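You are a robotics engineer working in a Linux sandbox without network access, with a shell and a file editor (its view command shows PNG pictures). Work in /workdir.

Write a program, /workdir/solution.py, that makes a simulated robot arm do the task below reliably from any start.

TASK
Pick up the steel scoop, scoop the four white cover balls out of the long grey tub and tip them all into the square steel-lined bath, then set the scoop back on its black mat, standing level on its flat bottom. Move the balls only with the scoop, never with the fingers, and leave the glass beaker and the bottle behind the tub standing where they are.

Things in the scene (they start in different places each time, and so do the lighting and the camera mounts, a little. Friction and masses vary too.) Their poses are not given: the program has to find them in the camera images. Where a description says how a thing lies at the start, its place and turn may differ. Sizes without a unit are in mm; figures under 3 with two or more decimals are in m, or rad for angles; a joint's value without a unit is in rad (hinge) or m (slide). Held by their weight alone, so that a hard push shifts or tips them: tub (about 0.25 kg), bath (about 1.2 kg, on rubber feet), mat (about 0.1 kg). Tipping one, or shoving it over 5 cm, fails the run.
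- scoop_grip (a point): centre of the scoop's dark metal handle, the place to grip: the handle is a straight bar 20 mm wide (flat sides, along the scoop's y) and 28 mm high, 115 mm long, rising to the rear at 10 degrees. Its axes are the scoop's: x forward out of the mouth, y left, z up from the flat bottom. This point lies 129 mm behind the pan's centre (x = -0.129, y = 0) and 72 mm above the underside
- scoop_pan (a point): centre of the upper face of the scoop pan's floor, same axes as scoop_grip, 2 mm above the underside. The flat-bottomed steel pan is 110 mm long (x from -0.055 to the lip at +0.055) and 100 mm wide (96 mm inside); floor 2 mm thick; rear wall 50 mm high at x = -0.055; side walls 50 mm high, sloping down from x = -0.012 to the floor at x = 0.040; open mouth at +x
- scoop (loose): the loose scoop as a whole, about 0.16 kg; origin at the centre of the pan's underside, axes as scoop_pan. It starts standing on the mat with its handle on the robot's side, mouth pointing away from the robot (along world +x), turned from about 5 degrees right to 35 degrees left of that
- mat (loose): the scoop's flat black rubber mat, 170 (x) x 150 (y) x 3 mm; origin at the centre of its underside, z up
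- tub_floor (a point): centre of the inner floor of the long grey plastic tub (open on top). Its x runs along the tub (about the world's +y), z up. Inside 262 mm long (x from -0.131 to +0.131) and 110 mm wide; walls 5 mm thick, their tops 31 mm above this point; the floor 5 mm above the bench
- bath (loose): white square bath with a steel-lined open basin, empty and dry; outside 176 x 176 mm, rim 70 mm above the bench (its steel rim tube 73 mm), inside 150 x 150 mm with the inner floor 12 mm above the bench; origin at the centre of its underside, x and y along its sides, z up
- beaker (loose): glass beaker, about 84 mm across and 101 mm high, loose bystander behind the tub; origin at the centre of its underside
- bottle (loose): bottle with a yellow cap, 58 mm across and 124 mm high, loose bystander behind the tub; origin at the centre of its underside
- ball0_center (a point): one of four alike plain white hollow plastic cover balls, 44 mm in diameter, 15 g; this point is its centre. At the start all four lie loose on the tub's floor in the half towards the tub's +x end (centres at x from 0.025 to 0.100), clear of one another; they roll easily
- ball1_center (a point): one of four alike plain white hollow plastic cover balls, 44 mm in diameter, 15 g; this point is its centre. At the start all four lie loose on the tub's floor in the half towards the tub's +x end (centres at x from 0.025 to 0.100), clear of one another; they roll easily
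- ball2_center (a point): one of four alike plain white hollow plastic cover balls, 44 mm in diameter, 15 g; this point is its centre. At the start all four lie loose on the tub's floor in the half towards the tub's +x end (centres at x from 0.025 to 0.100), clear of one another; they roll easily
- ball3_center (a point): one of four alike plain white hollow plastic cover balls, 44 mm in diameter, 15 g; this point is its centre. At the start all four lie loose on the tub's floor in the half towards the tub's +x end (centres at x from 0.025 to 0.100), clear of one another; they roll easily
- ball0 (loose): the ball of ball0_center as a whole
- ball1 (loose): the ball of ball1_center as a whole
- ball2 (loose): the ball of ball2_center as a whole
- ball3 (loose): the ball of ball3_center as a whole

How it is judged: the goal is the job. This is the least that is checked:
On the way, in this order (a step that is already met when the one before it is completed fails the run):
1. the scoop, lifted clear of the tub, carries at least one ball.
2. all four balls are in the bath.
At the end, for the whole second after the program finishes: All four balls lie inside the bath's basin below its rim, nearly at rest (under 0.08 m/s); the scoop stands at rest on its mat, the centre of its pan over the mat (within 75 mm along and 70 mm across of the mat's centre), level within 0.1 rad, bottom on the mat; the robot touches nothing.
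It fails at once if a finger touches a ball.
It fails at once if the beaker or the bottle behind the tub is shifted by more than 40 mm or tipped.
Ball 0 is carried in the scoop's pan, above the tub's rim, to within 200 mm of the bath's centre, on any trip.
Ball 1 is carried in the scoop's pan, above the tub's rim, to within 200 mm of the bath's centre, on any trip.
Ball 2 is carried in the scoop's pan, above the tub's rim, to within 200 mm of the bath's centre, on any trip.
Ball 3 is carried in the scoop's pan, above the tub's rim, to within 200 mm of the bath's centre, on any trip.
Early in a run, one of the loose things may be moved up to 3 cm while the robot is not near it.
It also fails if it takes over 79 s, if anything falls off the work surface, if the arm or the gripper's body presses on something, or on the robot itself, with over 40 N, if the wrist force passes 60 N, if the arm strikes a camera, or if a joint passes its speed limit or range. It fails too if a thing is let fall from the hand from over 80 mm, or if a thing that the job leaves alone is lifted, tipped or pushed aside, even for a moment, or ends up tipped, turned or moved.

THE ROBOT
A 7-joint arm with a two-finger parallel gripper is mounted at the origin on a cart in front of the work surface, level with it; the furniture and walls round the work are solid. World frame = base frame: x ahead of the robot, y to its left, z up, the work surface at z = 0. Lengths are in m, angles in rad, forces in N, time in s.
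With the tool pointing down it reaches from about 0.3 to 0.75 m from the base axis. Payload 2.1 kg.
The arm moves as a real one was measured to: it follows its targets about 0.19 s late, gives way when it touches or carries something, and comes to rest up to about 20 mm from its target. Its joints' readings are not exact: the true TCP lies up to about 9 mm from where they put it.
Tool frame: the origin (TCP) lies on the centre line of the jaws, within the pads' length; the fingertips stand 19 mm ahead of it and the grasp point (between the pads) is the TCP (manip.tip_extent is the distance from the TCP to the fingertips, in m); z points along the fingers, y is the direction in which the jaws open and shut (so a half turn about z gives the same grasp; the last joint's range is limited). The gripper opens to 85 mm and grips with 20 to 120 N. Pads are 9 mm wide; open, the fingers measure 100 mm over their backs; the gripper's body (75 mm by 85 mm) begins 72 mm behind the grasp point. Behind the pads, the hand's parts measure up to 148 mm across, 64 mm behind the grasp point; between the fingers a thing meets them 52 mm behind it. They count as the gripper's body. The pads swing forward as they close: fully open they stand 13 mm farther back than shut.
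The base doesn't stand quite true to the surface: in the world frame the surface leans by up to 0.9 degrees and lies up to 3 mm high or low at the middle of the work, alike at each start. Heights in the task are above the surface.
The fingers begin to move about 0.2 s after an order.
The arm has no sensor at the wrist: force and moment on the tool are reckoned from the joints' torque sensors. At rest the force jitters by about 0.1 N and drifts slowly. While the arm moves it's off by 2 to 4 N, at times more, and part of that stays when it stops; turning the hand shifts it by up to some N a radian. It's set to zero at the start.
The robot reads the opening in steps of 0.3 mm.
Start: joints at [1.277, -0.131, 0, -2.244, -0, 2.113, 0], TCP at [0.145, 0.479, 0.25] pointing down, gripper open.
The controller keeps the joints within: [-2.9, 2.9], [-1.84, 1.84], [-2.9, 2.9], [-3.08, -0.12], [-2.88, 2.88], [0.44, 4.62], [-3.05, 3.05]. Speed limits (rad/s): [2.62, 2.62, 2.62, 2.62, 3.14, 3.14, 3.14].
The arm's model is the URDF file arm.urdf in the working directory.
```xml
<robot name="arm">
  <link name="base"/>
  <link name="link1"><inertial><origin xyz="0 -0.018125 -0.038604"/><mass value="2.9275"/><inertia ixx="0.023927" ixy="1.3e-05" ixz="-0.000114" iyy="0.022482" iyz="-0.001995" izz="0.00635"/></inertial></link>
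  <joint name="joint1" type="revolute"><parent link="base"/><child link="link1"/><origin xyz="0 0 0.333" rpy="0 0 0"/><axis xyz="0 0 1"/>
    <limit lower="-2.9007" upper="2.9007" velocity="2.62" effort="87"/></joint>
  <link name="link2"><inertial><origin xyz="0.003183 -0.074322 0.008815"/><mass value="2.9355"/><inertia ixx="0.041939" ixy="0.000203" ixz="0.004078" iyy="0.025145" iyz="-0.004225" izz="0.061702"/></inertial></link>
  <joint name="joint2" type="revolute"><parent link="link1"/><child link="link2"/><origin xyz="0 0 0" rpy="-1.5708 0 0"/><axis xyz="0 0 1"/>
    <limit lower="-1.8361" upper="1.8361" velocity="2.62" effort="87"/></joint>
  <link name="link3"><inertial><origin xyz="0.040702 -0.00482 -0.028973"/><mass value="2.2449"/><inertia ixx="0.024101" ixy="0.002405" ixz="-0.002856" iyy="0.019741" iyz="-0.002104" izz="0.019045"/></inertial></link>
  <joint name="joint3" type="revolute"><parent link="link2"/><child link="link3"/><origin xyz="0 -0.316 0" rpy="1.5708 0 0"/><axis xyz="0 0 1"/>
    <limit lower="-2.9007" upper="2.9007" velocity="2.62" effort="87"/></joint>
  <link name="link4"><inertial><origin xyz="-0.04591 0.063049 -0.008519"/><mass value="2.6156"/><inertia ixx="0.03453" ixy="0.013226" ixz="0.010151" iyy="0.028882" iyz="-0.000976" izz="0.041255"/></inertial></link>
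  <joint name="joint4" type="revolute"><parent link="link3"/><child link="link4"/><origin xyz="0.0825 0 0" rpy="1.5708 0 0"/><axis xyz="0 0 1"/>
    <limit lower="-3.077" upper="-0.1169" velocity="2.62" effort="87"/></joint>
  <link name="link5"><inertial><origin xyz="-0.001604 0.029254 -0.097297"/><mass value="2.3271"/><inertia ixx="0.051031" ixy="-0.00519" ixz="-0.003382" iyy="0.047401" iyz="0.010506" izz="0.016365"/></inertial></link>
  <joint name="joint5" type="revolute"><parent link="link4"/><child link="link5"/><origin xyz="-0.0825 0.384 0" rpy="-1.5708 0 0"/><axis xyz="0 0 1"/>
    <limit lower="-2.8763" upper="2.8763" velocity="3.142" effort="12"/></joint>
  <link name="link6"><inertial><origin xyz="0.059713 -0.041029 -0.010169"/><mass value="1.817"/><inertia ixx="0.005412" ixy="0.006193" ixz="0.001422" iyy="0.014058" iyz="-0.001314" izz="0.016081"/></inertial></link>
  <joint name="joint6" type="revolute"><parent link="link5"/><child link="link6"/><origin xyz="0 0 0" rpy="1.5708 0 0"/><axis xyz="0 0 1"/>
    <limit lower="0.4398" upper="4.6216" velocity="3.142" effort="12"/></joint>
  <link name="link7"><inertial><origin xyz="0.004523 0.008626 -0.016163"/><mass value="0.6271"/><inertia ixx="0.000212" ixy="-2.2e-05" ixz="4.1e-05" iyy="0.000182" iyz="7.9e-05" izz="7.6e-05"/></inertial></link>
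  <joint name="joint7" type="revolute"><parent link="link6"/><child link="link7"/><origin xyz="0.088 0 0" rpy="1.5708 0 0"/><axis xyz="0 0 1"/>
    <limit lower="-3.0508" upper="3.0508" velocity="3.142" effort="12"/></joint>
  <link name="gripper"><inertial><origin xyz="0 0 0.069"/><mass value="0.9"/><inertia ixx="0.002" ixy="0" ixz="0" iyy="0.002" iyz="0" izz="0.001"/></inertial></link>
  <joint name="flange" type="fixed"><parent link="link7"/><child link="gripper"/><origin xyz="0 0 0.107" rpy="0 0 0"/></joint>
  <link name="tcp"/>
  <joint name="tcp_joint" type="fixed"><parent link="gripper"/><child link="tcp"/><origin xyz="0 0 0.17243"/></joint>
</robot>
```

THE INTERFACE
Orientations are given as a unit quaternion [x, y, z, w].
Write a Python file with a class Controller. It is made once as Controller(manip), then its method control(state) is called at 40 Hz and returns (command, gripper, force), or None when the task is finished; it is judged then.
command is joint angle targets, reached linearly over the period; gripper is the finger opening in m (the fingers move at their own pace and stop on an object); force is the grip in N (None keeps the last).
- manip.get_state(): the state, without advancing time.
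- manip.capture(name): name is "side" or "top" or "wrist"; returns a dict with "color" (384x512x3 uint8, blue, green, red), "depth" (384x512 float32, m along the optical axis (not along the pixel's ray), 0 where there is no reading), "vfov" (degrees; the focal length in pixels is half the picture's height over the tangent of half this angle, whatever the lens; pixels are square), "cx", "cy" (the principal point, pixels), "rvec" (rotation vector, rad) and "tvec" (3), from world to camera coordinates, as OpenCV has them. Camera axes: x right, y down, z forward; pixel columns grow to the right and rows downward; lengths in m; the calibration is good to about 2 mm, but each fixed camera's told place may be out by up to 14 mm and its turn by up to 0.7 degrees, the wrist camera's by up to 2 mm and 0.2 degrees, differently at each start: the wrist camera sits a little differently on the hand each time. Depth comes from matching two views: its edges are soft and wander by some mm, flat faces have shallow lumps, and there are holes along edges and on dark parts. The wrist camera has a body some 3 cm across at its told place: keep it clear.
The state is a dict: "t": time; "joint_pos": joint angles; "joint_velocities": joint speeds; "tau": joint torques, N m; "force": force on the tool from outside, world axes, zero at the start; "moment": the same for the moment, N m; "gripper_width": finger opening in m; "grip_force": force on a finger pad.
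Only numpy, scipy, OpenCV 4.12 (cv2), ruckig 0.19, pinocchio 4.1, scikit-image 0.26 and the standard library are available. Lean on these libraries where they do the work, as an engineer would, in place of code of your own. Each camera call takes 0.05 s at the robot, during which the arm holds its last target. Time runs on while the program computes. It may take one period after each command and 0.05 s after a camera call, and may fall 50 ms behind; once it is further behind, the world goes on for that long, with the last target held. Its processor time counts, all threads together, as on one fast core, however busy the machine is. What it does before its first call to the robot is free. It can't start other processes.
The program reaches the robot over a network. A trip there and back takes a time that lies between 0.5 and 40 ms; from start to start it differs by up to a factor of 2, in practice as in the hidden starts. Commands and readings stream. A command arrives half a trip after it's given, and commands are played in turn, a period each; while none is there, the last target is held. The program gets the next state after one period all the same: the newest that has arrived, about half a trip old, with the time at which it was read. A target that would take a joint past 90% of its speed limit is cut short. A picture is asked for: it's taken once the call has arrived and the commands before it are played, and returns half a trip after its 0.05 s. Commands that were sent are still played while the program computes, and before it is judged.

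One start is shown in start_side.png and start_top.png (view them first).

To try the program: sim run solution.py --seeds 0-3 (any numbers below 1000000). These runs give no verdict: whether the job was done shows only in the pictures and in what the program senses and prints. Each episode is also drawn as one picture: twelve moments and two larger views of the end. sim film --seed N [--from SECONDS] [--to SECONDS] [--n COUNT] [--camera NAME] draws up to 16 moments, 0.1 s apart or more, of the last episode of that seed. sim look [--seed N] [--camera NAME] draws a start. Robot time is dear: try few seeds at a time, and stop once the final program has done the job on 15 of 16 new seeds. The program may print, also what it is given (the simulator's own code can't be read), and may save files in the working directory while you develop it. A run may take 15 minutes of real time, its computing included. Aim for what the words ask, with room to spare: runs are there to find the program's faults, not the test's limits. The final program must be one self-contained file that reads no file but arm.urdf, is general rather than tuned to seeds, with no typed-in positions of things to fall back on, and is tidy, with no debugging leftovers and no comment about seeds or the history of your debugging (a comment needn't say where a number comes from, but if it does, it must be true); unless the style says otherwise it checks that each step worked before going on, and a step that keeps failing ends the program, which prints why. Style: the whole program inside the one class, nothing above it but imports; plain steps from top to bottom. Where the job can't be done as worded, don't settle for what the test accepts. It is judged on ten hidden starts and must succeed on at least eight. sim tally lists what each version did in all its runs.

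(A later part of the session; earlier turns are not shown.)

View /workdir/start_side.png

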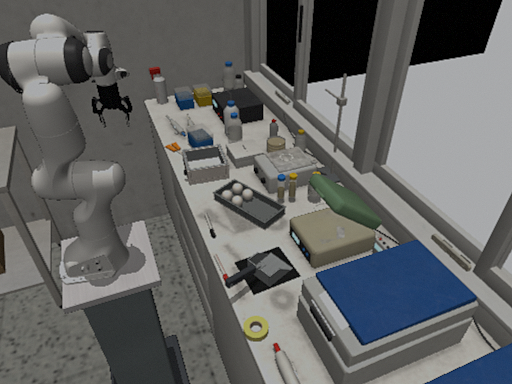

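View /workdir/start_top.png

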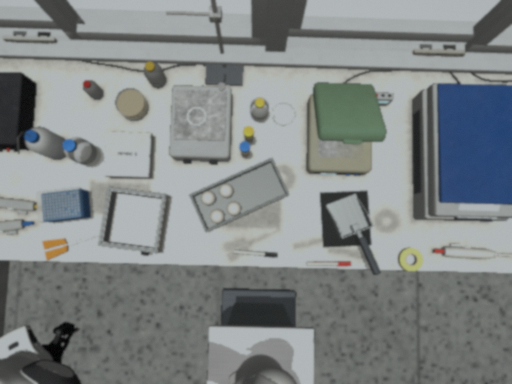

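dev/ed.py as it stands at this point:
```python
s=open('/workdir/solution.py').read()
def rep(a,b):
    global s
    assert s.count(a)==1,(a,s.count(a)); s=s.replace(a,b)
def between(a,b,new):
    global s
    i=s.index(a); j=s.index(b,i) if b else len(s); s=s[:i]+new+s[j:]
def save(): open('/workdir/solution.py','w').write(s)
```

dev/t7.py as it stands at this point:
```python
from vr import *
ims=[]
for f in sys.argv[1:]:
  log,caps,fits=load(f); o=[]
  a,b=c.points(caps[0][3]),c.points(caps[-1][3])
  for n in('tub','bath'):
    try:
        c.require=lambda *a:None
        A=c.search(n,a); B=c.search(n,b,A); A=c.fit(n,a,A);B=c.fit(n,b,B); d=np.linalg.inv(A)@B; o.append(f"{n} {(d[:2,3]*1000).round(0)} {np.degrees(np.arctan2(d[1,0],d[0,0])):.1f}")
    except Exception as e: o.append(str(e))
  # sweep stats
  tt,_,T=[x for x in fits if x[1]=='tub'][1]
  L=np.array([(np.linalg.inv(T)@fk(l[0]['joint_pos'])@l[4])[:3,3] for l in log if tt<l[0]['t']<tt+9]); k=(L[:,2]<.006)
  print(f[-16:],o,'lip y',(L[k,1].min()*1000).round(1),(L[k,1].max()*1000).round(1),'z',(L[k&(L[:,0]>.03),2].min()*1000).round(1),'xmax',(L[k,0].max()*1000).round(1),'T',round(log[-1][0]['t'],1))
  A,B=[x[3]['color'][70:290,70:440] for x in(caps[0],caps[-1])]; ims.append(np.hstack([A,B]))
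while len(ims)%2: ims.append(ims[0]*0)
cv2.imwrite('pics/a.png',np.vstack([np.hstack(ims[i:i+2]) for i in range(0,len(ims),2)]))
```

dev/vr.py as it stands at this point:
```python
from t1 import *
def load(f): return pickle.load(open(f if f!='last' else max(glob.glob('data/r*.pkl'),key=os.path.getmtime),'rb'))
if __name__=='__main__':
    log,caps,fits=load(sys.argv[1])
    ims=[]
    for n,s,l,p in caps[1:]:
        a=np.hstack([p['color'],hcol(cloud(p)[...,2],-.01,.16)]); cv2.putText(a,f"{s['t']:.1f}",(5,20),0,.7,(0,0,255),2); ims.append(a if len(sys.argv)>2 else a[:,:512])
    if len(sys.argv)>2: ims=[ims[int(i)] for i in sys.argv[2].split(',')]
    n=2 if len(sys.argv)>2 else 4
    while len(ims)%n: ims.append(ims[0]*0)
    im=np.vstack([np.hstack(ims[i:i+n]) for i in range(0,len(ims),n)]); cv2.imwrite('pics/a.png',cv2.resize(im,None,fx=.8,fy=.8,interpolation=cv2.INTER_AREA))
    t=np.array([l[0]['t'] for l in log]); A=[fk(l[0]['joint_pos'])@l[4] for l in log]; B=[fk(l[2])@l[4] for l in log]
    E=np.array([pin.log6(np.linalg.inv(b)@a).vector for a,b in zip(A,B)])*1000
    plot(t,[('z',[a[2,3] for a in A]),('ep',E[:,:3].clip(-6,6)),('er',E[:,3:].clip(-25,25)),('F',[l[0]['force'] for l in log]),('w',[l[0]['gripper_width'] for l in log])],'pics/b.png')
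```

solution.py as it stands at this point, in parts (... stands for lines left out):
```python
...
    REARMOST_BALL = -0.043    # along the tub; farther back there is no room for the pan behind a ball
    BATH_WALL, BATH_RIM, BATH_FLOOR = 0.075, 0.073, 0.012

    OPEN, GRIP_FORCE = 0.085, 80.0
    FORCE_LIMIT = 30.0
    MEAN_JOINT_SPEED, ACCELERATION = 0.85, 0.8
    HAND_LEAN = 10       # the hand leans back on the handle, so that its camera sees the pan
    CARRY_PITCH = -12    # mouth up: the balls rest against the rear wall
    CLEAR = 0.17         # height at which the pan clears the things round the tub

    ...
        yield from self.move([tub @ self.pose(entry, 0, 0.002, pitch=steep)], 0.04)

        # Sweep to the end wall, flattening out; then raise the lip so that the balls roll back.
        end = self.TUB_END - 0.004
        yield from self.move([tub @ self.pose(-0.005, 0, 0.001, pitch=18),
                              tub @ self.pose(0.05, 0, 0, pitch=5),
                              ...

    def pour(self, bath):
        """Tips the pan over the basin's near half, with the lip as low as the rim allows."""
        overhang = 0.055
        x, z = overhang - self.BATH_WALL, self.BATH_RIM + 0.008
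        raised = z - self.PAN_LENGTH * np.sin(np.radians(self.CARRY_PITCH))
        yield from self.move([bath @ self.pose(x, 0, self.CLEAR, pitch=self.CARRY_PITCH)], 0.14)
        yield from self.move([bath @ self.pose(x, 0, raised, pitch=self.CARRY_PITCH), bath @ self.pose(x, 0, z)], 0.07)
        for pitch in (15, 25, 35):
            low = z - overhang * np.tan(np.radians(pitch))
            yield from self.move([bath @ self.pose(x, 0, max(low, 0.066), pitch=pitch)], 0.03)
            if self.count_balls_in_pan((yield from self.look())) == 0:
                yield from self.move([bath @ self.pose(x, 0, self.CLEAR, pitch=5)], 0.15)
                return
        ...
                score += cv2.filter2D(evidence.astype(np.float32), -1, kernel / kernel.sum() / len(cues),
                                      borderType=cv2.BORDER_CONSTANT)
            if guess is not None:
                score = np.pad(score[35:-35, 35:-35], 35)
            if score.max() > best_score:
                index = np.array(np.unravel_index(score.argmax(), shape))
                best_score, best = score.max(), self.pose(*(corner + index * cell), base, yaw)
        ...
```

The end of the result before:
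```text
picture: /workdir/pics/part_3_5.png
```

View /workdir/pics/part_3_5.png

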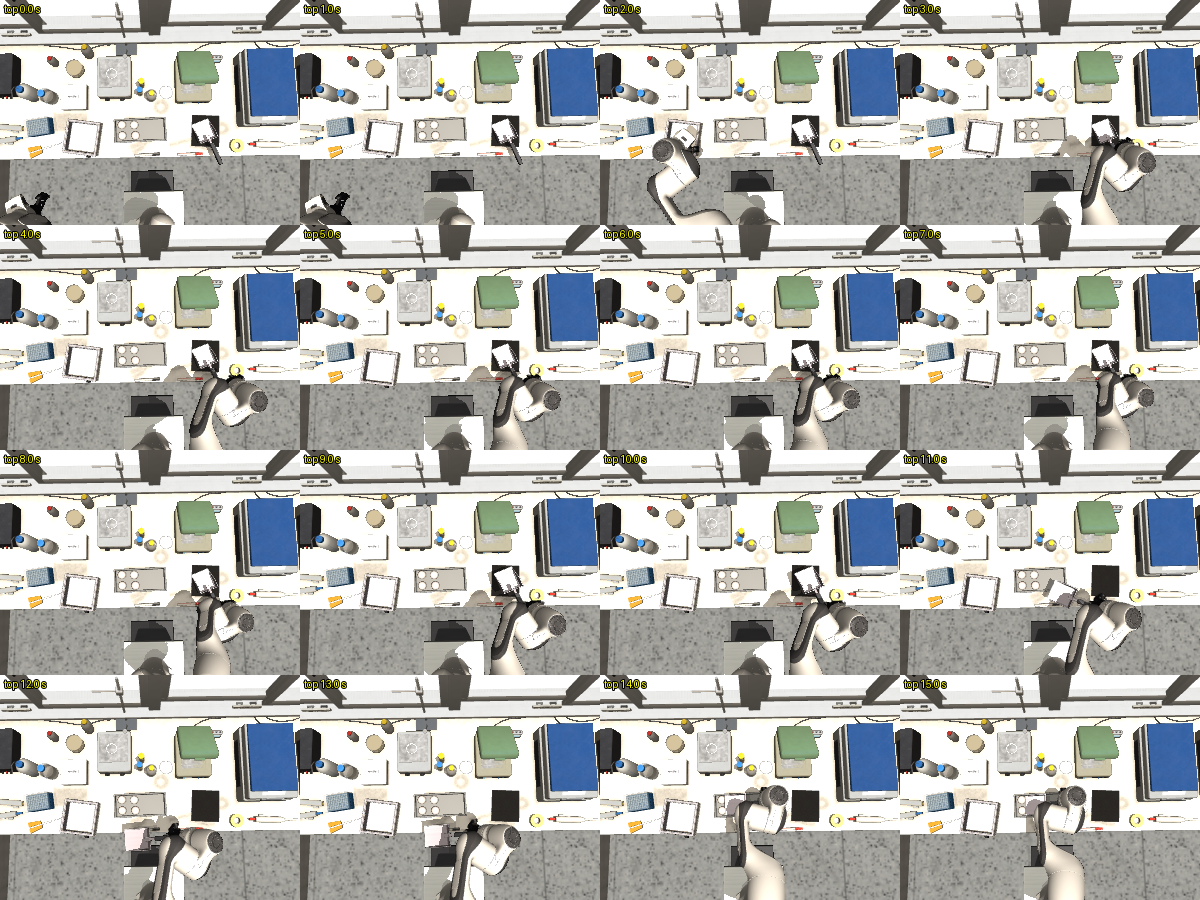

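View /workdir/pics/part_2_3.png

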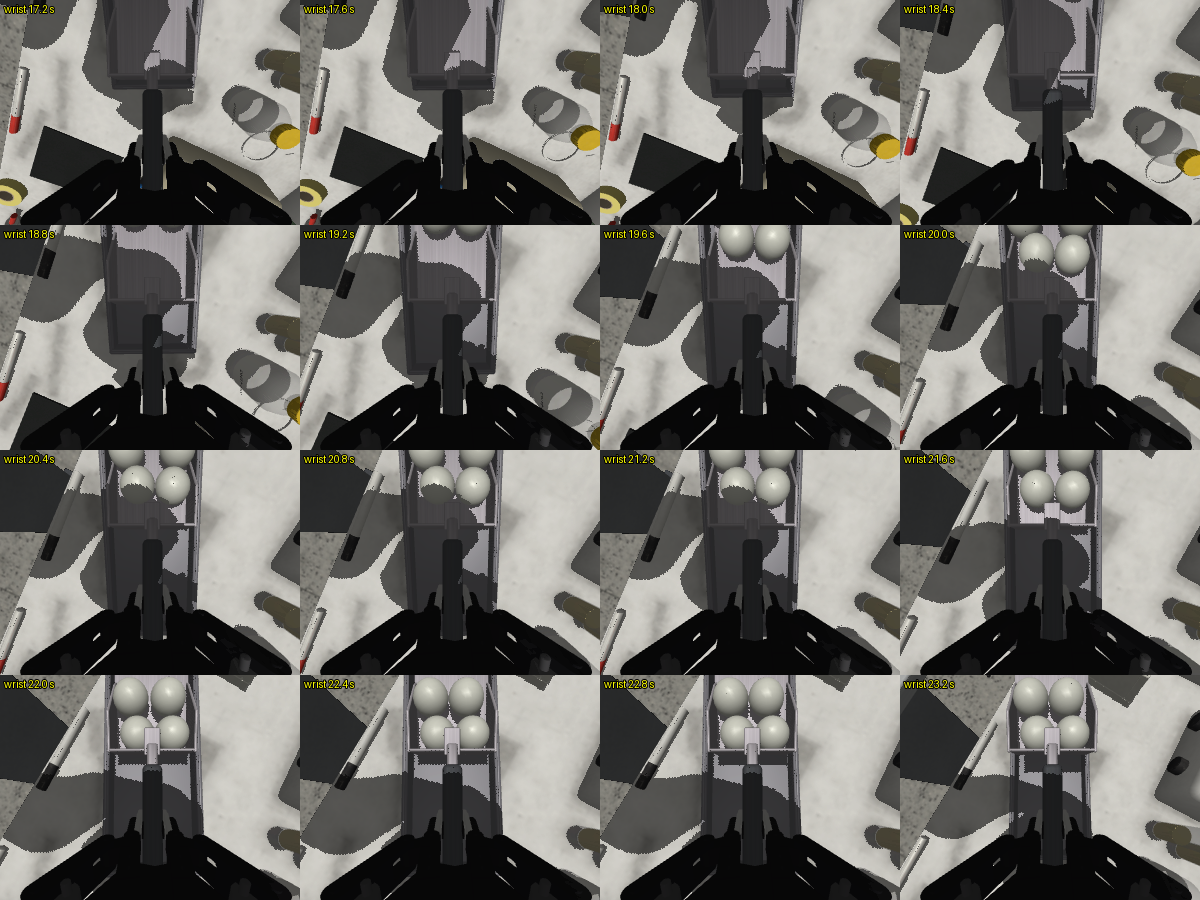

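```bash
cd /workdir/dev; python - <<'E'
from ed import *
rep("0.085, 80.0","0.085, 100.0")
rep('''            low = z - overhang * np.tan(np.radians(pitch))
            yield from self.move([bath @ self.pose(x, 0, max(low, 0.066), pitch=pitch)], 0.03)
''','''            # The lip stays above the fallen balls, with room for the scoop to turn a little in the grip.
            yield from self.move([bath @ self.pose(x, 0, self.BATH_RIM, pitch=pitch)], 0.03)
''')
rep('''        overhang = 0.055
        x, z = overhang - self.BATH_WALL, self.BATH_RIM + 0.008
''','''        x, z = 0.055 - self.BATH_WALL, self.BATH_RIM + 0.008
''')
rep("    FORCE_LIMIT = 30.0\n    MEAN_JOINT_SPEED, ACCELERATION = 0.85, 0.8\n","    FORCE_LIMIT = 30.0\n    MEAN_JOINT_SPEED = 0.85    # rad/s\n    ACCELERATION = 0.8         # m/s^2 at the lip\n")
rep('''                score = np.pad(score[35:-35, 35:-35], 35)
''','''                score = np.pad(score[35:-35, 35:-35], 35)    # keeps what is within 8 cm of the guess
''')
save()
E
cd ..; cat > dev/cut.py <<'E'
_J=Controller
class Controller(_J):
    n=0
    def scoop_balls(self,tub,r):
        self.n+=1
        src=super().scoop_balls(tub,r)
        self.short = self.n==1
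        return (yield from src)
E
sed 's/end = self.TUB_END - 0.004/end = self.TUB_END - (0.042 if self.short else 0.004)/' solution.py | cat - dev/wrap.py dev/cut.py > dev/dbg.py; sim run dev/dbg.py --seeds 36; cd dev; python t7.py last | tail -1;  python vr.py last; cat ../solution.py
```

View /workdir/pics/a.png

```text
seed 36: ran (73.73 s, 4.37 s of it while the program computed)
  peaks (forces smoothed over 0.04 s; joint_speed as a share of its limit): {'wrist_N': 5.06, 'joint_speed': 0.51}
  printed:
    4.1 scoop 504.6 -233.0 5.2 7.2 -0.3 -1.2  d -3.3 1.2 -1.1 2.2 0.2 -0.2
    5.8 scoop 504.0 -231.2 5.1 7.2 -0.3 -1.2  d -4.3 2.1 -1.7 2.2 0.3 -0.4
    12.6 tub 460.5 10.3 0.8 67.6 1.1 -0.3  d -1.2 3.4 -0.6 -0.4 -0.1 0.1
    12.6 balls [[27, -27], [34, 31], [87, 28], [82, -27]]
    15.5 tub 465.0 15.2 3.7 67.8 0.6 -0.8  d 6.2 -2.4 3.0 0.2 -0.5 -0.5
    24.9 scoop 473.1 41.2 158.1 68.0 -10.1 -0.8  d -1.7 -0.2 -3.2 -0.0 1.3 -0.0
    24.9 balls [[-33, 24], [-28, -19]]
    The scoop carries 2 ball(s).
    27.2 bath 491.5 274.5 -1.2 95.7 0.5 -0.4  d 0.5 0.4 1.0 -0.3 -0.3 -0.1
    33.0 scoop 497.5 198.3 83.1 95.7 17.3 -0.3  d -2.9 -0.0 -4.2 0.0 1.8 0.0
    33.0 balls []
    36.0 bath 491.2 274.3 -1.7 95.7 0.4 -0.3  d 3.8 -0.1 1.0 -0.3 -0.4 -0.1
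    36.0 balls [[-57, -29], [-54, 13]]
    The bath holds 2 ball(s).
    38.0 tub 460.3 11.3 0.1 67.4 1.2 -0.2  d -0.7 4.3 -0.9 -0.6 0.0 0.1
    38.0 balls [[107, -30], [102, 13]]
    40.8 tub 465.1 16.2 3.4 67.6 0.8 -0.8  d 6.3 -2.6 3.4 0.2 -0.5 -0.6
    51.1 balls [[-36, 26], [-31, -22]]
    The scoop carries 2 ball(s).
    53.2 bath 491.1 274.3 -1.8 95.7 0.4 -0.3  d 3.9 -0.4 0.8 -0.3 -0.4 -0.0
    58.8 scoop 497.4 197.1 81.5 95.6 17.8 -0.1  d -3.6 0.1 -5.5 -0.1 2.4 0.1
    58.8 balls []
    61.8 bath 490.8 273.9 -2.3 95.7 0.5 -0.2  d 3.6 -0.1 0.8 -0.3 -0.4 -0.1
    61.8 balls [[-52, 16], [-4, 33], [-7, -47], [-54, -29]]
    The bath holds 4 ball(s).
    72.1 scoop 493.7 -249.1 5.2 7.0 -0.2 -1.2  d -2.0 2.0 -1.2 2.0 0.2 -0.3
    Done at 72.1 s.
    scoop 0.88 | tub 0.99 | bath 0.96 | scoop 0.91 | scoop 0.90 | tub 0.96 | bath 0.99 | bath 0.95 | tub 0.96 | bath 0.94 | bath 0.94 | mat 0.95 | scoop 0.90
    /workdir/data/r892288360796.pkl
seed 36 drawn, picture: /workdir/pics/film_23_36.png
1 run
  score 0.99   score 0.97   score 0.96   score 0.95 last ['tub [ 2. -1.] -0.2', 'bath [-20.   2.] -0.6'] lip y -1.1 0.4 z -0.2 xmax 89.7 T 72.0
from collections import deque

import cv2
import numpy as np
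import pinocchio as pin
from scipy.ndimage import gaussian_filter1d
from scipy.optimize import least_squares
from scipy.spatial.transform import Rotation, Slerp


class Controller:
    """Scoops the four balls out of the tub, tips them into the bath and puts the scoop back.

    The top camera says roughly where things are; the wrist camera measures each one just before
    it is used. Poses are 4x4 matrices, lengths are in m, and pose() takes its angles in degrees.
    """

    PERIOD = 0.025
    TRIES = 3
    BALLS = 4
    BALL_RADIUS = 0.022
    PAN_LENGTH = 0.110
    TUB_END, TUB_RIM = 0.131, 0.031
    REARMOST_BALL = -0.043    # along the tub; farther back there is no room for the pan behind a ball
    BATH_WALL, BATH_RIM, BATH_FLOOR = 0.075, 0.073, 0.012

    OPEN, GRIP_FORCE = 0.085, 100.0
    FORCE_LIMIT = 30.0
    MEAN_JOINT_SPEED = 0.85    # rad/s
    ACCELERATION = 0.8         # m/s^2 at the lip
    HAND_LEAN = 10       # the hand leans back on the handle, so that its camera sees the pan
    CARRY_PITCH = -12    # mouth up: the balls rest against the rear wall
    CLEAR = 0.17         # height at which the pan clears the things round the tub

    # Model of the arm's servo: a spring and damper at the flange and in each joint, and dry friction.
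    FLANGE_SPRING = np.diag([400, 400, 400, 15, 15, 15])
    FLANGE_DAMPER = np.diag([37, 37, 37, 2, 2, 2])
    JOINT_SPRING = np.diag([40, 30, 50, 25, 35, 25, 10])
    JOINT_DAMPER = np.diag([4, 6, 5, 5, 3, 2, 1])
    FRICTION = np.array([0.77, 0.95, 0.85, 0.93, 0.72, 0.93, 0.46])
    ROTOR_INERTIA = np.array([0.2, 0.3, 0.1, 0.2, 0.02, 0.02, 0.02])
    DELAY_PERIODS = 5
    HAND_SAG, SCOOP_WEIGHT = 2.4, 1.6    # N

    def __init__(self, manip):
        self.manip = manip
        self.model = pin.buildModelFromUrdf("arm.urdf")
        self.model.gravity = pin.Motion.Zero()    # the arm's own controller holds its weight
        self.data = self.model.createData()
        self.tcp_id = self.model.getFrameId("tcp")
        self.flange_id = self.model.getFrameId("gripper")
        # The arm is steered by the middle of the scoop's lip, also while the hand is still empty.
        self.lip_in_scoop = self.pose(self.PAN_LENGTH / 2, 0, 0)
        grasp = self.pose(-0.129, 0, 0.072, pitch=-self.HAND_LEAN) @ np.diag([-1.0, 1, -1, 1])
        self.planned_lip_in_hand = np.linalg.inv(grasp) @ self.lip_in_scoop
        self.lip_in_hand = self.planned_lip_in_hand
        self.opening = self.OPEN
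        self.holding = False
        self.trim = np.zeros(7)
        self.state = None
        self.picture = None
        self.plan = None
        self.steps = self.job()

    def control(self, state):
        self.state = state
        if self.plan is None:
            length = self.DELAY_PERIODS + 2
            self.plan = deque([np.array(state["joint_pos"])] * length, maxlen=length)
        try:
            self.require(np.linalg.norm(state["force"]) < self.FORCE_LIMIT, "the hand ran into something")
            self.plan.append(next(self.steps))
        except StopIteration:
            return None
        except RuntimeError as reason:
            print(f"Stopped at {state['t']:.1f} s: {reason}")
            return None
        return self.servo(), self.opening, self.GRIP_FORCE

    @staticmethod
    def require(condition, reason):
        if not condition:
            raise RuntimeError(reason)

    # ------------------------------------------------------------------ the job

    def job(self):
        points = self.points(self.manip.capture("top"))
        scoop, tub, bath = (self.search(name, points) for name in ("scoop", "tub", "bath"))

        scoop = yield from self.pick_up_scoop(scoop)

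        in_bath = 0
        for _ in range(self.TRIES):
            tub, points = yield from self.survey("tub", tub)
            balls = self.find_balls(points, tub, self.TUB_END - 0.003, 0.052)
            balls = [x for x, _ in balls if x > self.REARMOST_BALL]
            if not balls:
                print("No ball in the tub that the scoop can get behind.")
                break

            carried = yield from self.scoop_balls(tub, min(balls))
            print(f"The scoop carries {carried} ball(s).")
            if carried == 0:
                continue

            bath, _ = yield from self.survey("bath", bath)
            yield from self.pour(bath)

            bath, points = yield from self.survey("bath", bath)
            in_bath = len(self.find_balls(points, bath @ self.pose(0, 0, self.BATH_FLOOR), 0.072, 0.072))
            print(f"The bath holds {in_bath} ball(s).")
            if in_bath == self.BALLS:
                break

        yield from self.put_scoop_back(scoop)
        self.require(in_bath == self.BALLS, f"{in_bath} of {self.BALLS} balls seen in the bath")
        print(f"Done at {self.state['t']:.1f} s.")

    def pick_up_scoop(self, scoop):
        """Grips the handle, lifts the scoop and returns the pose in which it stood."""
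        for _ in range(self.TRIES):
            yield from self.swing(scoop @ self.pose(0.06, 0, 0.12))
            scoop = self.measure("scoop", (yield from self.look()), scoop)
            yield from self.move([scoop @ self.pose(0.055, 0, 0.05)], 0.12)
            scoop = self.measure("scoop", (yield from self.look()), scoop)
            yield from self.move([scoop @ self.lip_in_scoop], 0.06)
            yield from self.settle()
            yield from self.set_fingers(0.0)
            if 0.012 < self.state["gripper_width"] < 0.025:
                self.holding = True
                yield from self.move([scoop @ self.pose(0.055, 0, 0.12)], 0.13)
                yield from self.look()
                return scoop
            yield from self.set_fingers(self.OPEN)
            yield from self.move([scoop @ self.pose(0.06, 0, 0.12)], 0.13)
        raise RuntimeError("the fingers keep missing the scoop's handle")

    def scoop_balls(self, tub, rearmost):
        """Slides the pan under the balls against the tub's end wall, lifts it and counts its load."""
        # Measure the tub again from just above, where the arm's errors are those of the sweep.
        yield from self.move([tub @ self.pose(0.08, 0, 0.15), tub @ self.pose(0.08, 0, 0.065, pitch=3)], 0.15)
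        tub = self.fit("tub", (yield from self.look()), tub)

        # Go in mouth down behind the rearmost ball, steeply enough to clear the wall behind.
        entry = min(rearmost - self.BALL_RADIUS - 0.015, -0.015)
        steep = np.degrees(np.arctan2(self.TUB_RIM + 0.008, self.TUB_END + entry))
        above = tub @ self.pose(entry, 0, 0.04, pitch=steep)
        yield from self.move([tub @ self.pose(entry, 0, 0.06, pitch=steep), above], 0.10)
        yield from self.settle()
        self.require(abs(self.to_frame(self.lip()[:3, 3], above)[1]) < 0.003, "the scoop will not line up with the tub")
        yield from self.move([tub @ self.pose(entry, 0, 0.002, pitch=steep)], 0.04)

        # Sweep to the end wall, flattening out; then raise the lip so that the balls roll back.
        end = self.TUB_END - 0.004
        yield from self.move([tub @ self.pose(-0.005, 0, 0.001, pitch=18),
                              tub @ self.pose(0.05, 0, 0, pitch=5),
                              tub @ self.pose(end, 0, 0, pitch=3)], 0.045)
        yield from self.hold(0.2)
        raised = 0.005 - self.PAN_LENGTH * np.sin(np.radians(self.CARRY_PITCH))
        yield from self.move([tub @ self.pose(end, 0, raised, pitch=self.CARRY_PITCH)], 0.05)
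        yield from self.hold(0.3)
        yield from self.move([tub @ self.pose(end - 0.01, 0, self.CLEAR, pitch=self.CARRY_PITCH)], 0.10)
        return self.count_balls_in_pan((yield from self.look()))

    def pour(self, bath):
        """Tips the pan over the basin's near half, with the lip as low as the rim allows."""
        x, z = 0.055 - self.BATH_WALL, self.BATH_RIM + 0.008
        raised = z - self.PAN_LENGTH * np.sin(np.radians(self.CARRY_PITCH))
        yield from self.move([bath @ self.pose(x, 0, self.CLEAR, pitch=self.CARRY_PITCH)], 0.14)
        yield from self.move([bath @ self.pose(x, 0, raised, pitch=self.CARRY_PITCH), bath @ self.pose(x, 0, z)], 0.07)
        for pitch in (15, 25, 35):
            # The lip stays above the fallen balls, with room for the scoop to turn a little in the grip.
            yield from self.move([bath @ self.pose(x, 0, self.BATH_RIM, pitch=pitch)], 0.03)
            if self.count_balls_in_pan((yield from self.look())) == 0:
                yield from self.move([bath @ self.pose(x, 0, self.CLEAR, pitch=5)], 0.15)
                return
        raise RuntimeError("the balls will not roll out of the pan")

    def put_scoop_back(self, stood):
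        """Stands the scoop on the middle of the mat, turned as it was found."""
        mat, _ = yield from self.survey("mat", stood)
        offset = self.to_frame(mat[:3, 3], stood)
        place = stood @ self.pose(offset[0], offset[1], 0)
        yield from self.swing(place @ self.pose(0.055, 0, 0.13))
        yield from self.move([place @ self.pose(0.055, 0, 0.012)], 0.12)
        yield from self.move([place @ self.pose(0.055, 0, -0.002)], 0.015)
        yield from self.hold(0.3)
        self.require(self.to_frame(self.lip()[:3, 3], place)[2] < 0.005, "the scoop will not go down on the mat")
        yield from self.set_fingers(self.OPEN)
        self.holding, self.lip_in_hand = False, self.planned_lip_in_hand
        yield from self.move([place @ self.pose(0.06, 0, 0.12)], 0.12)

        scoop = self.measure("scoop", (yield from self.look()), place)
        error = pin.log6(np.linalg.inv(place) @ scoop).vector
        self.require(np.linalg.norm(error[:3]) < 0.02 and np.linalg.norm(error[3:5]) < 0.05,
                     "the scoop is not standing level on the mat")

    # ------------------------------------------------------------------ seeing

    def survey(self, name, guess):
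        """Holds the scoop beside a thing, on the robot's side, so that the pan does not hide it."""
        yaw = np.degrees(np.arctan2(guess[1, 0], guess[0, 0]))
        over = self.pose(guess[0, 3], guess[1, 3], self.CLEAR, yaw=max(yaw, 90))
        yield from self.swing(over @ self.pose(0.075, 0.165, 0.02, pitch=self.CARRY_PITCH))
        for tries_left in reversed(range(self.TRIES)):
            points = yield from self.look()
            try:
                return self.measure(name, points, guess), points
            except RuntimeError:
                if not tries_left:
                    raise

    def look(self):
        """Takes a wrist picture at rest and returns its points; notes how a held scoop sits in the hand."""
        yield from self.settle()
        self.picture = self.manip.capture("wrist")
        self.state = self.manip.get_state()
        points = self.points(self.picture)
        if self.holding:
            self.measure_scoop_in_hand(points)
        return points

    @staticmethod
    def camera_matrix(picture):
        focal = picture["depth"].shape[0] / 2 / np.tan(np.radians(picture["vfov"]) / 2)
        return np.array([[focal, 0, picture["cx"]], [0, focal, picture["cy"]], [0, 0, 1]])

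    def points(self, picture):
        """The picture's depth readings as world points, without those far below the bench."""
        rows, columns = np.nonzero(picture["depth"])
        rays = np.c_[columns, rows, np.ones(len(rows))] @ np.linalg.inv(self.camera_matrix(picture)).T
        turn = Rotation.from_rotvec(np.ravel(picture["rvec"])).as_matrix()
        points = (rays * picture["depth"][rows, columns, None] - np.ravel(picture["tvec"])) @ turn
        return points[points[:, 2] > -0.05]

    def measure(self, name, points, guess):
        found = self.search(name, points, guess)
        return found if name == "mat" else self.fit(name, points, found)

    def bench_frame(self, points):
        """A frame on the bench's plane, above the world's origin."""
        points = points[points[:, 2] < 0.04][::5]
        self.require(len(points) > 500, "the bench is not in view")
        counts, edges = np.histogram(points[:, 2], np.arange(-0.04, 0.04, 0.004))
        plane = np.array([0, 0, edges[np.argmax(counts)] + 0.002])
        terms = np.c_[points[:, :2], np.ones(len(points))]
        for tolerance in (0.012, 0.008, 0.005, 0.004):
            flat = abs(points[:, 2] - terms @ plane) < tolerance
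            plane = np.linalg.lstsq(terms[flat], points[flat, 2], rcond=None)[0]
        return pin.SE3(pin.exp3(np.array([plane[1], -plane[0], 0])), np.array([0, 0, plane[2]])).homogeneous

    @staticmethod
    def height_map(points, corner, shape, cell):
        """The highest point in each cell of a grid; -1 where there is none."""
        index = np.round((points[:, :2] - corner) / cell).astype(int)
        inside = ((index >= 0) & (index < shape)).all(axis=1)
        heights = np.full(shape, -1.0)
        np.maximum.at(heights, tuple(index[inside].T), points[inside, 2])
        return heights

    def search(self, name, points, guess=None):
        """Finds a thing on the bench by template matching: near the guess, or anywhere within reach."""
        cell = 0.004
        if guess is None:
            corner, shape = np.array([0.2, -0.75]), (150, 375)
        else:
            corner, shape = guess[:2, 3] - 0.22, (110, 110)
        bench = self.bench_frame(points)
        heights = self.height_map(self.to_frame(points, bench), corner, shape, cell)

        def level(low, high):
            return (heights > low) & (heights < high)

        def outline(x, y, half_x, half_y):
            return np.maximum(abs(x) - half_x, abs(y) - half_y)

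        # Each cue pairs a map of the bench with the part of the thing that should fall on it.
        base = 0.0
        if name == "tub":
            yaws, base = np.arange(48, 142, 2.5), 0.005
            cues = [(level(0.014, 0.045), lambda x, y: abs(outline(x, y, 0.1335, 0.0575)) < 0.003),
                    (~level(0.014, 0.1), lambda x, y: abs(outline(x, y, 0.150, 0.074)) < 0.003),
                    (level(-0.01, 0.014), lambda x, y: outline(x + 0.06, y, 0.055, 0.035) < 0)]
        elif name == "bath":
            yaws = np.arange(45, 135, 3)
            cues = [(level(0.055, 0.085), lambda x, y: abs(outline(x, y, 0.081, 0.081)) < 0.004),
                    (~level(0.062, 0.1), lambda x, y: abs(outline(x, y, 0.066, 0.066)) < 0.003),
                    (level(0.004, 0.06), lambda x, y: outline(x, y, 0.05, 0.05) < 0)]
        elif name == "scoop":
            yaws, base = np.arange(-25, 56, 2.5), 0.003
            cues = [(level(0.055, 0.11), lambda x, y: outline(x + 0.129, y, 0.055, 0.007) < 0),
                    (level(0.015, 0.06), lambda x, y: (abs(outline(x, y, 0.054, 0.049)) < 0.003) & (x < 0)),
                    (level(-0.01, 0.02), lambda x, y: outline(x - 0.015, y, 0.035, 0.03) < 0)]
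        else:
            yaws = np.arange(-45, 46, 3)
            shade = self.shade_map(self.picture, bench, corner, shape, cell)
            dark = (shade < 0.4 * np.median(shade[level(-0.005, 0.005)])) & (heights < 0.012)
            cues = [(dark, lambda x, y: outline(x, y, 0.085, 0.075) < 0),
                    (~dark, lambda x, y: abs(outline(x, y, 0.095, 0.085)) < 0.008)]

        best_score, best = 0.0, None
        grid = np.mgrid[-48:49, -48:49].transpose(1, 2, 0) * cell
        for yaw in yaws:
            x, y = (grid @ self.pose(0, 0, 0, yaw)[:2, :2]).transpose(2, 0, 1)
            score = 0
            for evidence, part in cues:
                kernel = part(x, y).astype(np.float32)
                score += cv2.filter2D(evidence.astype(np.float32), -1, kernel / kernel.sum() / len(cues),
                                      borderType=cv2.BORDER_CONSTANT)
            if guess is not None:
                score = np.pad(score[35:-35, 35:-35], 35)    # keeps what is within 8 cm of the guess
            if score.max() > best_score:
                index = np.array(np.unravel_index(score.argmax(), shape))
                best_score, best = score.max(), self.pose(*(corner + index * cell), base, yaw)
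        self.require(best_score > 0.75, f"cannot find the {name} (best match {best_score:.2f})")
        return bench @ best

    def shade_map(self, picture, bench, corner, shape, cell):
        """The picture's brightness, laid onto the cells of a grid on the bench."""
        to_camera = pin.SE3(Rotation.from_rotvec(np.ravel(picture["rvec"])).as_matrix(),
                            np.ravel(picture["tvec"])).homogeneous
        from_cell = np.array([[0, cell, corner[0]], [cell, 0, corner[1]], [0, 0, 0], [0, 0, 1]])
        warp = self.camera_matrix(picture) @ (to_camera @ bench @ from_cell)[:3]
        return cv2.warpPerspective(cv2.cvtColor(picture["color"], cv2.COLOR_BGR2GRAY), warp, shape[::-1],
                                   flags=cv2.INTER_LINEAR | cv2.WARP_INVERSE_MAP, borderValue=255)

    @staticmethod
    def box_distance(p, low, high):
        return np.maximum(low - p, p - high).max(axis=1)

    def surface_distance(self, name, p):
        """Signed distance of points, given in a thing's frame, from it and from the bench round it."""
        box = self.box_distance
        if name == "tub":
            walls = np.maximum(box(p, (-0.136, -0.06, -1), (0.136, 0.06, self.TUB_RIM)),
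                               -box(p, (-0.131, -0.055, 0), (0.131, 0.055, 1)))
            return np.minimum(walls, p[:, 2] + 0.005)
        if name == "bath":
            walls = np.maximum(box(p, (-0.088, -0.088, -1), (0.088, 0.088, 0.071)),
                               -box(p, (-0.075, -0.075, self.BATH_FLOOR), (0.075, 0.075, 1)))
            return np.minimum(walls, p[:, 2])
        pan = np.maximum(box(p, (-0.055, -0.05, -1), (0.055, 0.05, 0.05)),
                         -box(p, (-0.053, -0.048, 0.002), (1, 0.048, 1)))
        slope = np.minimum((p - (0.04, 0, 0.002)) @ (0.678, 0, 0.735), p[:, 2] - 0.002)
        handle = box(self.to_frame(p, self.pose(-0.129, 0, 0.072, pitch=10)),
                     (-0.0575, -0.01, -0.014), (0.0575, 0.01, 0.014))
        return np.minimum(np.maximum(pan, slope), handle)

    def fit(self, name, points, pose):
        """Refines a pose that is right to some mm by fitting the thing's shape to the points."""
        bounds = {"tub": ((-0.16, -0.085, -0.015), (0.16, 0.085, 0.045)),
                  "bath": ((-0.11, -0.11, -0.01), (0.11, 0.11, 0.085)),
                  "scoop": ((-0.2, -0.056, -0.008), (0.053, 0.056, 0.11))}[name]
        for gate in (0.008, 0.004):
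            near = self.to_frame(points, pose)
            near = near[self.box_distance(near, *bounds) < 0]
            near = near[abs(self.surface_distance(name, near)) < gate]
            self.require(len(near) > 1500, f"too little of the {name} is where it should be")
            near = near[::len(near) // 4000 + 1]
            result = least_squares(
                lambda twist: self.surface_distance(name, self.to_frame(near, pin.exp6(twist).homogeneous)),
                np.zeros(6), loss="cauchy", f_scale=gate / 3, x_scale=[0.001] * 3 + [0.01] * 3,
                ftol=1e-4, max_nfev=15)
            pose = pose @ pin.exp6(result.x).homogeneous
        self.require(np.median(abs(result.fun)) < 0.0015, f"the {name} does not fit what the camera sees")
        return pose

    def measure_scoop_in_hand(self, points):
        for _ in range(self.TRIES):
            lip = self.fit("scoop", points, self.lip() @ np.linalg.inv(self.lip_in_scoop)) @ self.lip_in_scoop
            change = np.linalg.inv(self.lip()) @ lip
            self.lip_in_hand = self.lip_in_hand @ change
            if np.linalg.norm(change[:3, 3]) < 0.003:
                return
        raise RuntimeError("the scoop is not sitting firmly in the hand")

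    def find_balls(self, points, floor, half_x, half_y):
        """Centres (x, y), in the floor's frame, of the balls that lie on it: found by their tops."""
        cell = 0.0025
        points = self.to_frame(points, floor)
        points = points[self.box_distance(points, (-half_x, -half_y, 0.035), (half_x, half_y, 0.048)) < 0]
        corner = -np.array([half_x, half_y])
        shape = tuple((-2 * corner / cell).astype(int) + 1)
        tops = (self.height_map(points, corner, shape, cell) > 0).astype(np.float32)
        disc = cv2.getStructuringElement(cv2.MORPH_ELLIPSE, (13, 13)).astype(np.float32)
        cover = cv2.filter2D(tops, -1, disc / disc.sum(), borderType=cv2.BORDER_CONSTANT)
        balls = []
        while cover.max() > 0.5:
            row, column = np.unravel_index(cover.argmax(), shape)
            balls.append(corner + cell * np.array([row, column]))
            cv2.circle(cover, (int(column), int(row)), int(1.5 * self.BALL_RADIUS / cell), 0, -1)
        return balls

    def count_balls_in_pan(self, points):
        return len(self.find_balls(points, self.lip() @ self.pose(-self.PAN_LENGTH / 2, 0, 0.002), 0.051, 0.044))

    # ------------------------------------------------------------------ moving

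    @staticmethod
    def pose(x, y, z, yaw=0, pitch=0):
        """A positive pitch lowers the x axis."""
        turn = pin.rpy.rpyToMatrix(0, np.radians(pitch), np.radians(yaw))
        return pin.SE3(turn, np.array([x, y, z], float)).homogeneous

    @staticmethod
    def to_frame(points, frame):
        return (points - frame[:3, 3]) @ frame[:3, :3]

    def lip(self, joints=None):
        """Pose of the scoop's lip for the given joint angles, or for the measured ones."""
        joints = np.array(self.state["joint_pos"]) if joints is None else joints
        pin.framesForwardKinematics(self.model, self.data, joints)
        return self.data.oMf[self.tcp_id].homogeneous @ self.lip_in_hand

    def jacobian(self, joints, frame_id):
        return pin.computeFrameJacobian(self.model, self.data, joints, frame_id, pin.LOCAL_WORLD_ALIGNED)

    def solve(self, lip, joints, upright=0.0):
        """Joint angles for a pose of the lip, near the given ones; `upright` draws the elbow up."""
        goal = lip @ np.linalg.inv(self.lip_in_hand)
        for _ in range(100):
            jacobian = self.jacobian(joints, self.tcp_id)
            tcp = pin.updateFramePlacement(self.model, self.data, self.tcp_id)
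            error = np.r_[goal[:3, 3] - tcp.translation, pin.log3(goal[:3, :3] @ tcp.rotation.T)]
            drift = -upright * joints * [0, 0, 1, 0, 0.3, 0, 0]
            step = drift + np.linalg.lstsq(jacobian, error - jacobian @ drift, rcond=None)[0]
            joints = joints + step / max(1, abs(step).max() / 0.2)
            if abs(step).max() < 1e-5:
                break
        within = ((joints > self.model.lowerPositionLimit + 0.02) & (joints < self.model.upperPositionLimit - 0.02))
        self.require(np.linalg.norm(error) < 1e-3 and within.all(), "a pose is out of the arm's reach")
        return joints

    def follow(self, path, seconds):
        """Plays evenly spaced joint angles with minimum-jerk timing, slower if a joint would go too fast."""
        shares = np.linspace(0, 1, len(path))
        seconds = max(seconds, abs(np.diff(path, axis=0)).max() / shares[1] / self.MEAN_JOINT_SPEED, 0.5)
        u = np.clip(np.arange(-3 * self.PERIOD, seconds + 4 * self.PERIOD, self.PERIOD) / seconds, 0, 1)
        along = u ** 3 * (10 - 15 * u + 6 * u ** 2)
        timed = np.transpose([np.interp(along, shares, angles) for angles in np.transpose(path)])
        yield from gaussian_filter1d(timed, 2, axis=0, mode="nearest", radius=4)    # rounds the corners

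    def swing(self, lip):
        """Goes to a pose high above the bench, in joint space."""
        hand = lip @ np.linalg.inv(self.lip_in_hand)
        bearing = np.arctan2(hand[1, 3], hand[0, 3])
        twist = bearing + np.pi - np.arctan2(lip[1, 0], lip[0, 0])
        goal = self.solve(lip, np.array([bearing, 0, 0, -2.3, 0, 2.3, twist]), upright=0.3)
        distance = np.linalg.norm(lip[:3, 3] - self.lip(self.plan[-1])[:3, 3])
        yield from self.follow([self.plan[-1], goal], self.least_time(distance))

    def move(self, lips, speed):
        """Takes the lip through the poses in straight lines, at the given mean speed (m/s) at most."""
        lips = np.array([self.lip(self.plan[-1])] + lips)
        turns = Rotation.from_matrix(lips[:, :3, :3])
        lengths = np.hypot(np.linalg.norm(np.diff(lips[:, :3, 3], axis=0), axis=1),
                           0.18 * (turns[:-1].inv() * turns[1:]).magnitude())
        knots = np.r_[0, np.cumsum(lengths + 1e-6)]
        along = np.linspace(0, knots[-1], int(knots[-1] / 0.005) + 2)[1:]
        places = np.transpose([np.interp(along, knots, axis) for axis in lips[:, :3, 3].T])
        path = [self.plan[-1]]
        for turn, place in zip(Slerp(knots, turns)(along).as_matrix(), places):
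            path.append(self.solve(pin.SE3(turn, place).homogeneous, path[-1]))
        yield from self.follow(path, max(knots[-1] / speed, self.least_time(knots[-1])))

    def least_time(self, distance):
        """Time for a minimum-jerk move that keeps within the allowed acceleration."""
        return np.sqrt(5.77 * distance / self.ACCELERATION)

    def settle(self):
        """Waits until the lip is at rest where it should be."""
        yield from self.hold(0.1)
        for _ in range(30):
            before = self.lip()[:3, 3]
            yield from self.hold(0.1)
            now = self.lip()[:3, 3]
            if np.linalg.norm(now - before) < 0.0004 and np.linalg.norm(now - self.lip(self.plan[-1])[:3, 3]) < 0.002:
                return
        raise RuntimeError("the arm does not reach its target")

    def hold(self, seconds):
        for _ in range(round(seconds / self.PERIOD)):
            yield self.plan[-1]

    def set_fingers(self, opening):
        """Orders an opening and waits until the fingers have stopped."""
        self.opening = opening
        yield from self.hold(0.4)
        for _ in range(15):
            width = self.state["gripper_width"]
            yield from self.hold(0.15)
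            if abs(self.state["gripper_width"] - width) < 0.0005:
                return
        raise RuntimeError("the fingers do not come to rest")

    def servo(self):
        """Joint targets that make the soft arm follow the plan in spite of friction, drag, inertia and sag."""
        joints = np.array(self.state["joint_pos"])
        due, before, wanted, after = (self.plan[i] for i in (0, -3, -2, -1))
        speed = (after - before) / (2 * self.PERIOD)
        acceleration = (after - 2 * wanted + before) / self.PERIOD ** 2
        inertia = pin.rnea(self.model, self.data, wanted, speed, acceleration) + self.ROTOR_INERTIA * acceleration
        jacobian = self.jacobian(joints, self.flange_id)
        spring = jacobian.T @ self.FLANGE_SPRING @ jacobian + self.JOINT_SPRING
        damper = jacobian.T @ self.FLANGE_DAMPER @ jacobian + self.JOINT_DAMPER
        if abs(wanted - due).max() < 0.03:
            self.trim = np.clip(self.trim + spring @ (due - joints) * self.PERIOD, -2, 2)
        load = self.HAND_SAG + (self.SCOOP_WEIGHT if self.holding else 0)
        torque = (0.9 * self.FRICTION * np.clip((wanted - joints) / 0.001, -1, 1) + damper @ speed + inertia
                  + load * self.jacobian(joints, self.tcp_id)[2] + self.trim)
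        return wanted + np.linalg.solve(spring, torque)
```

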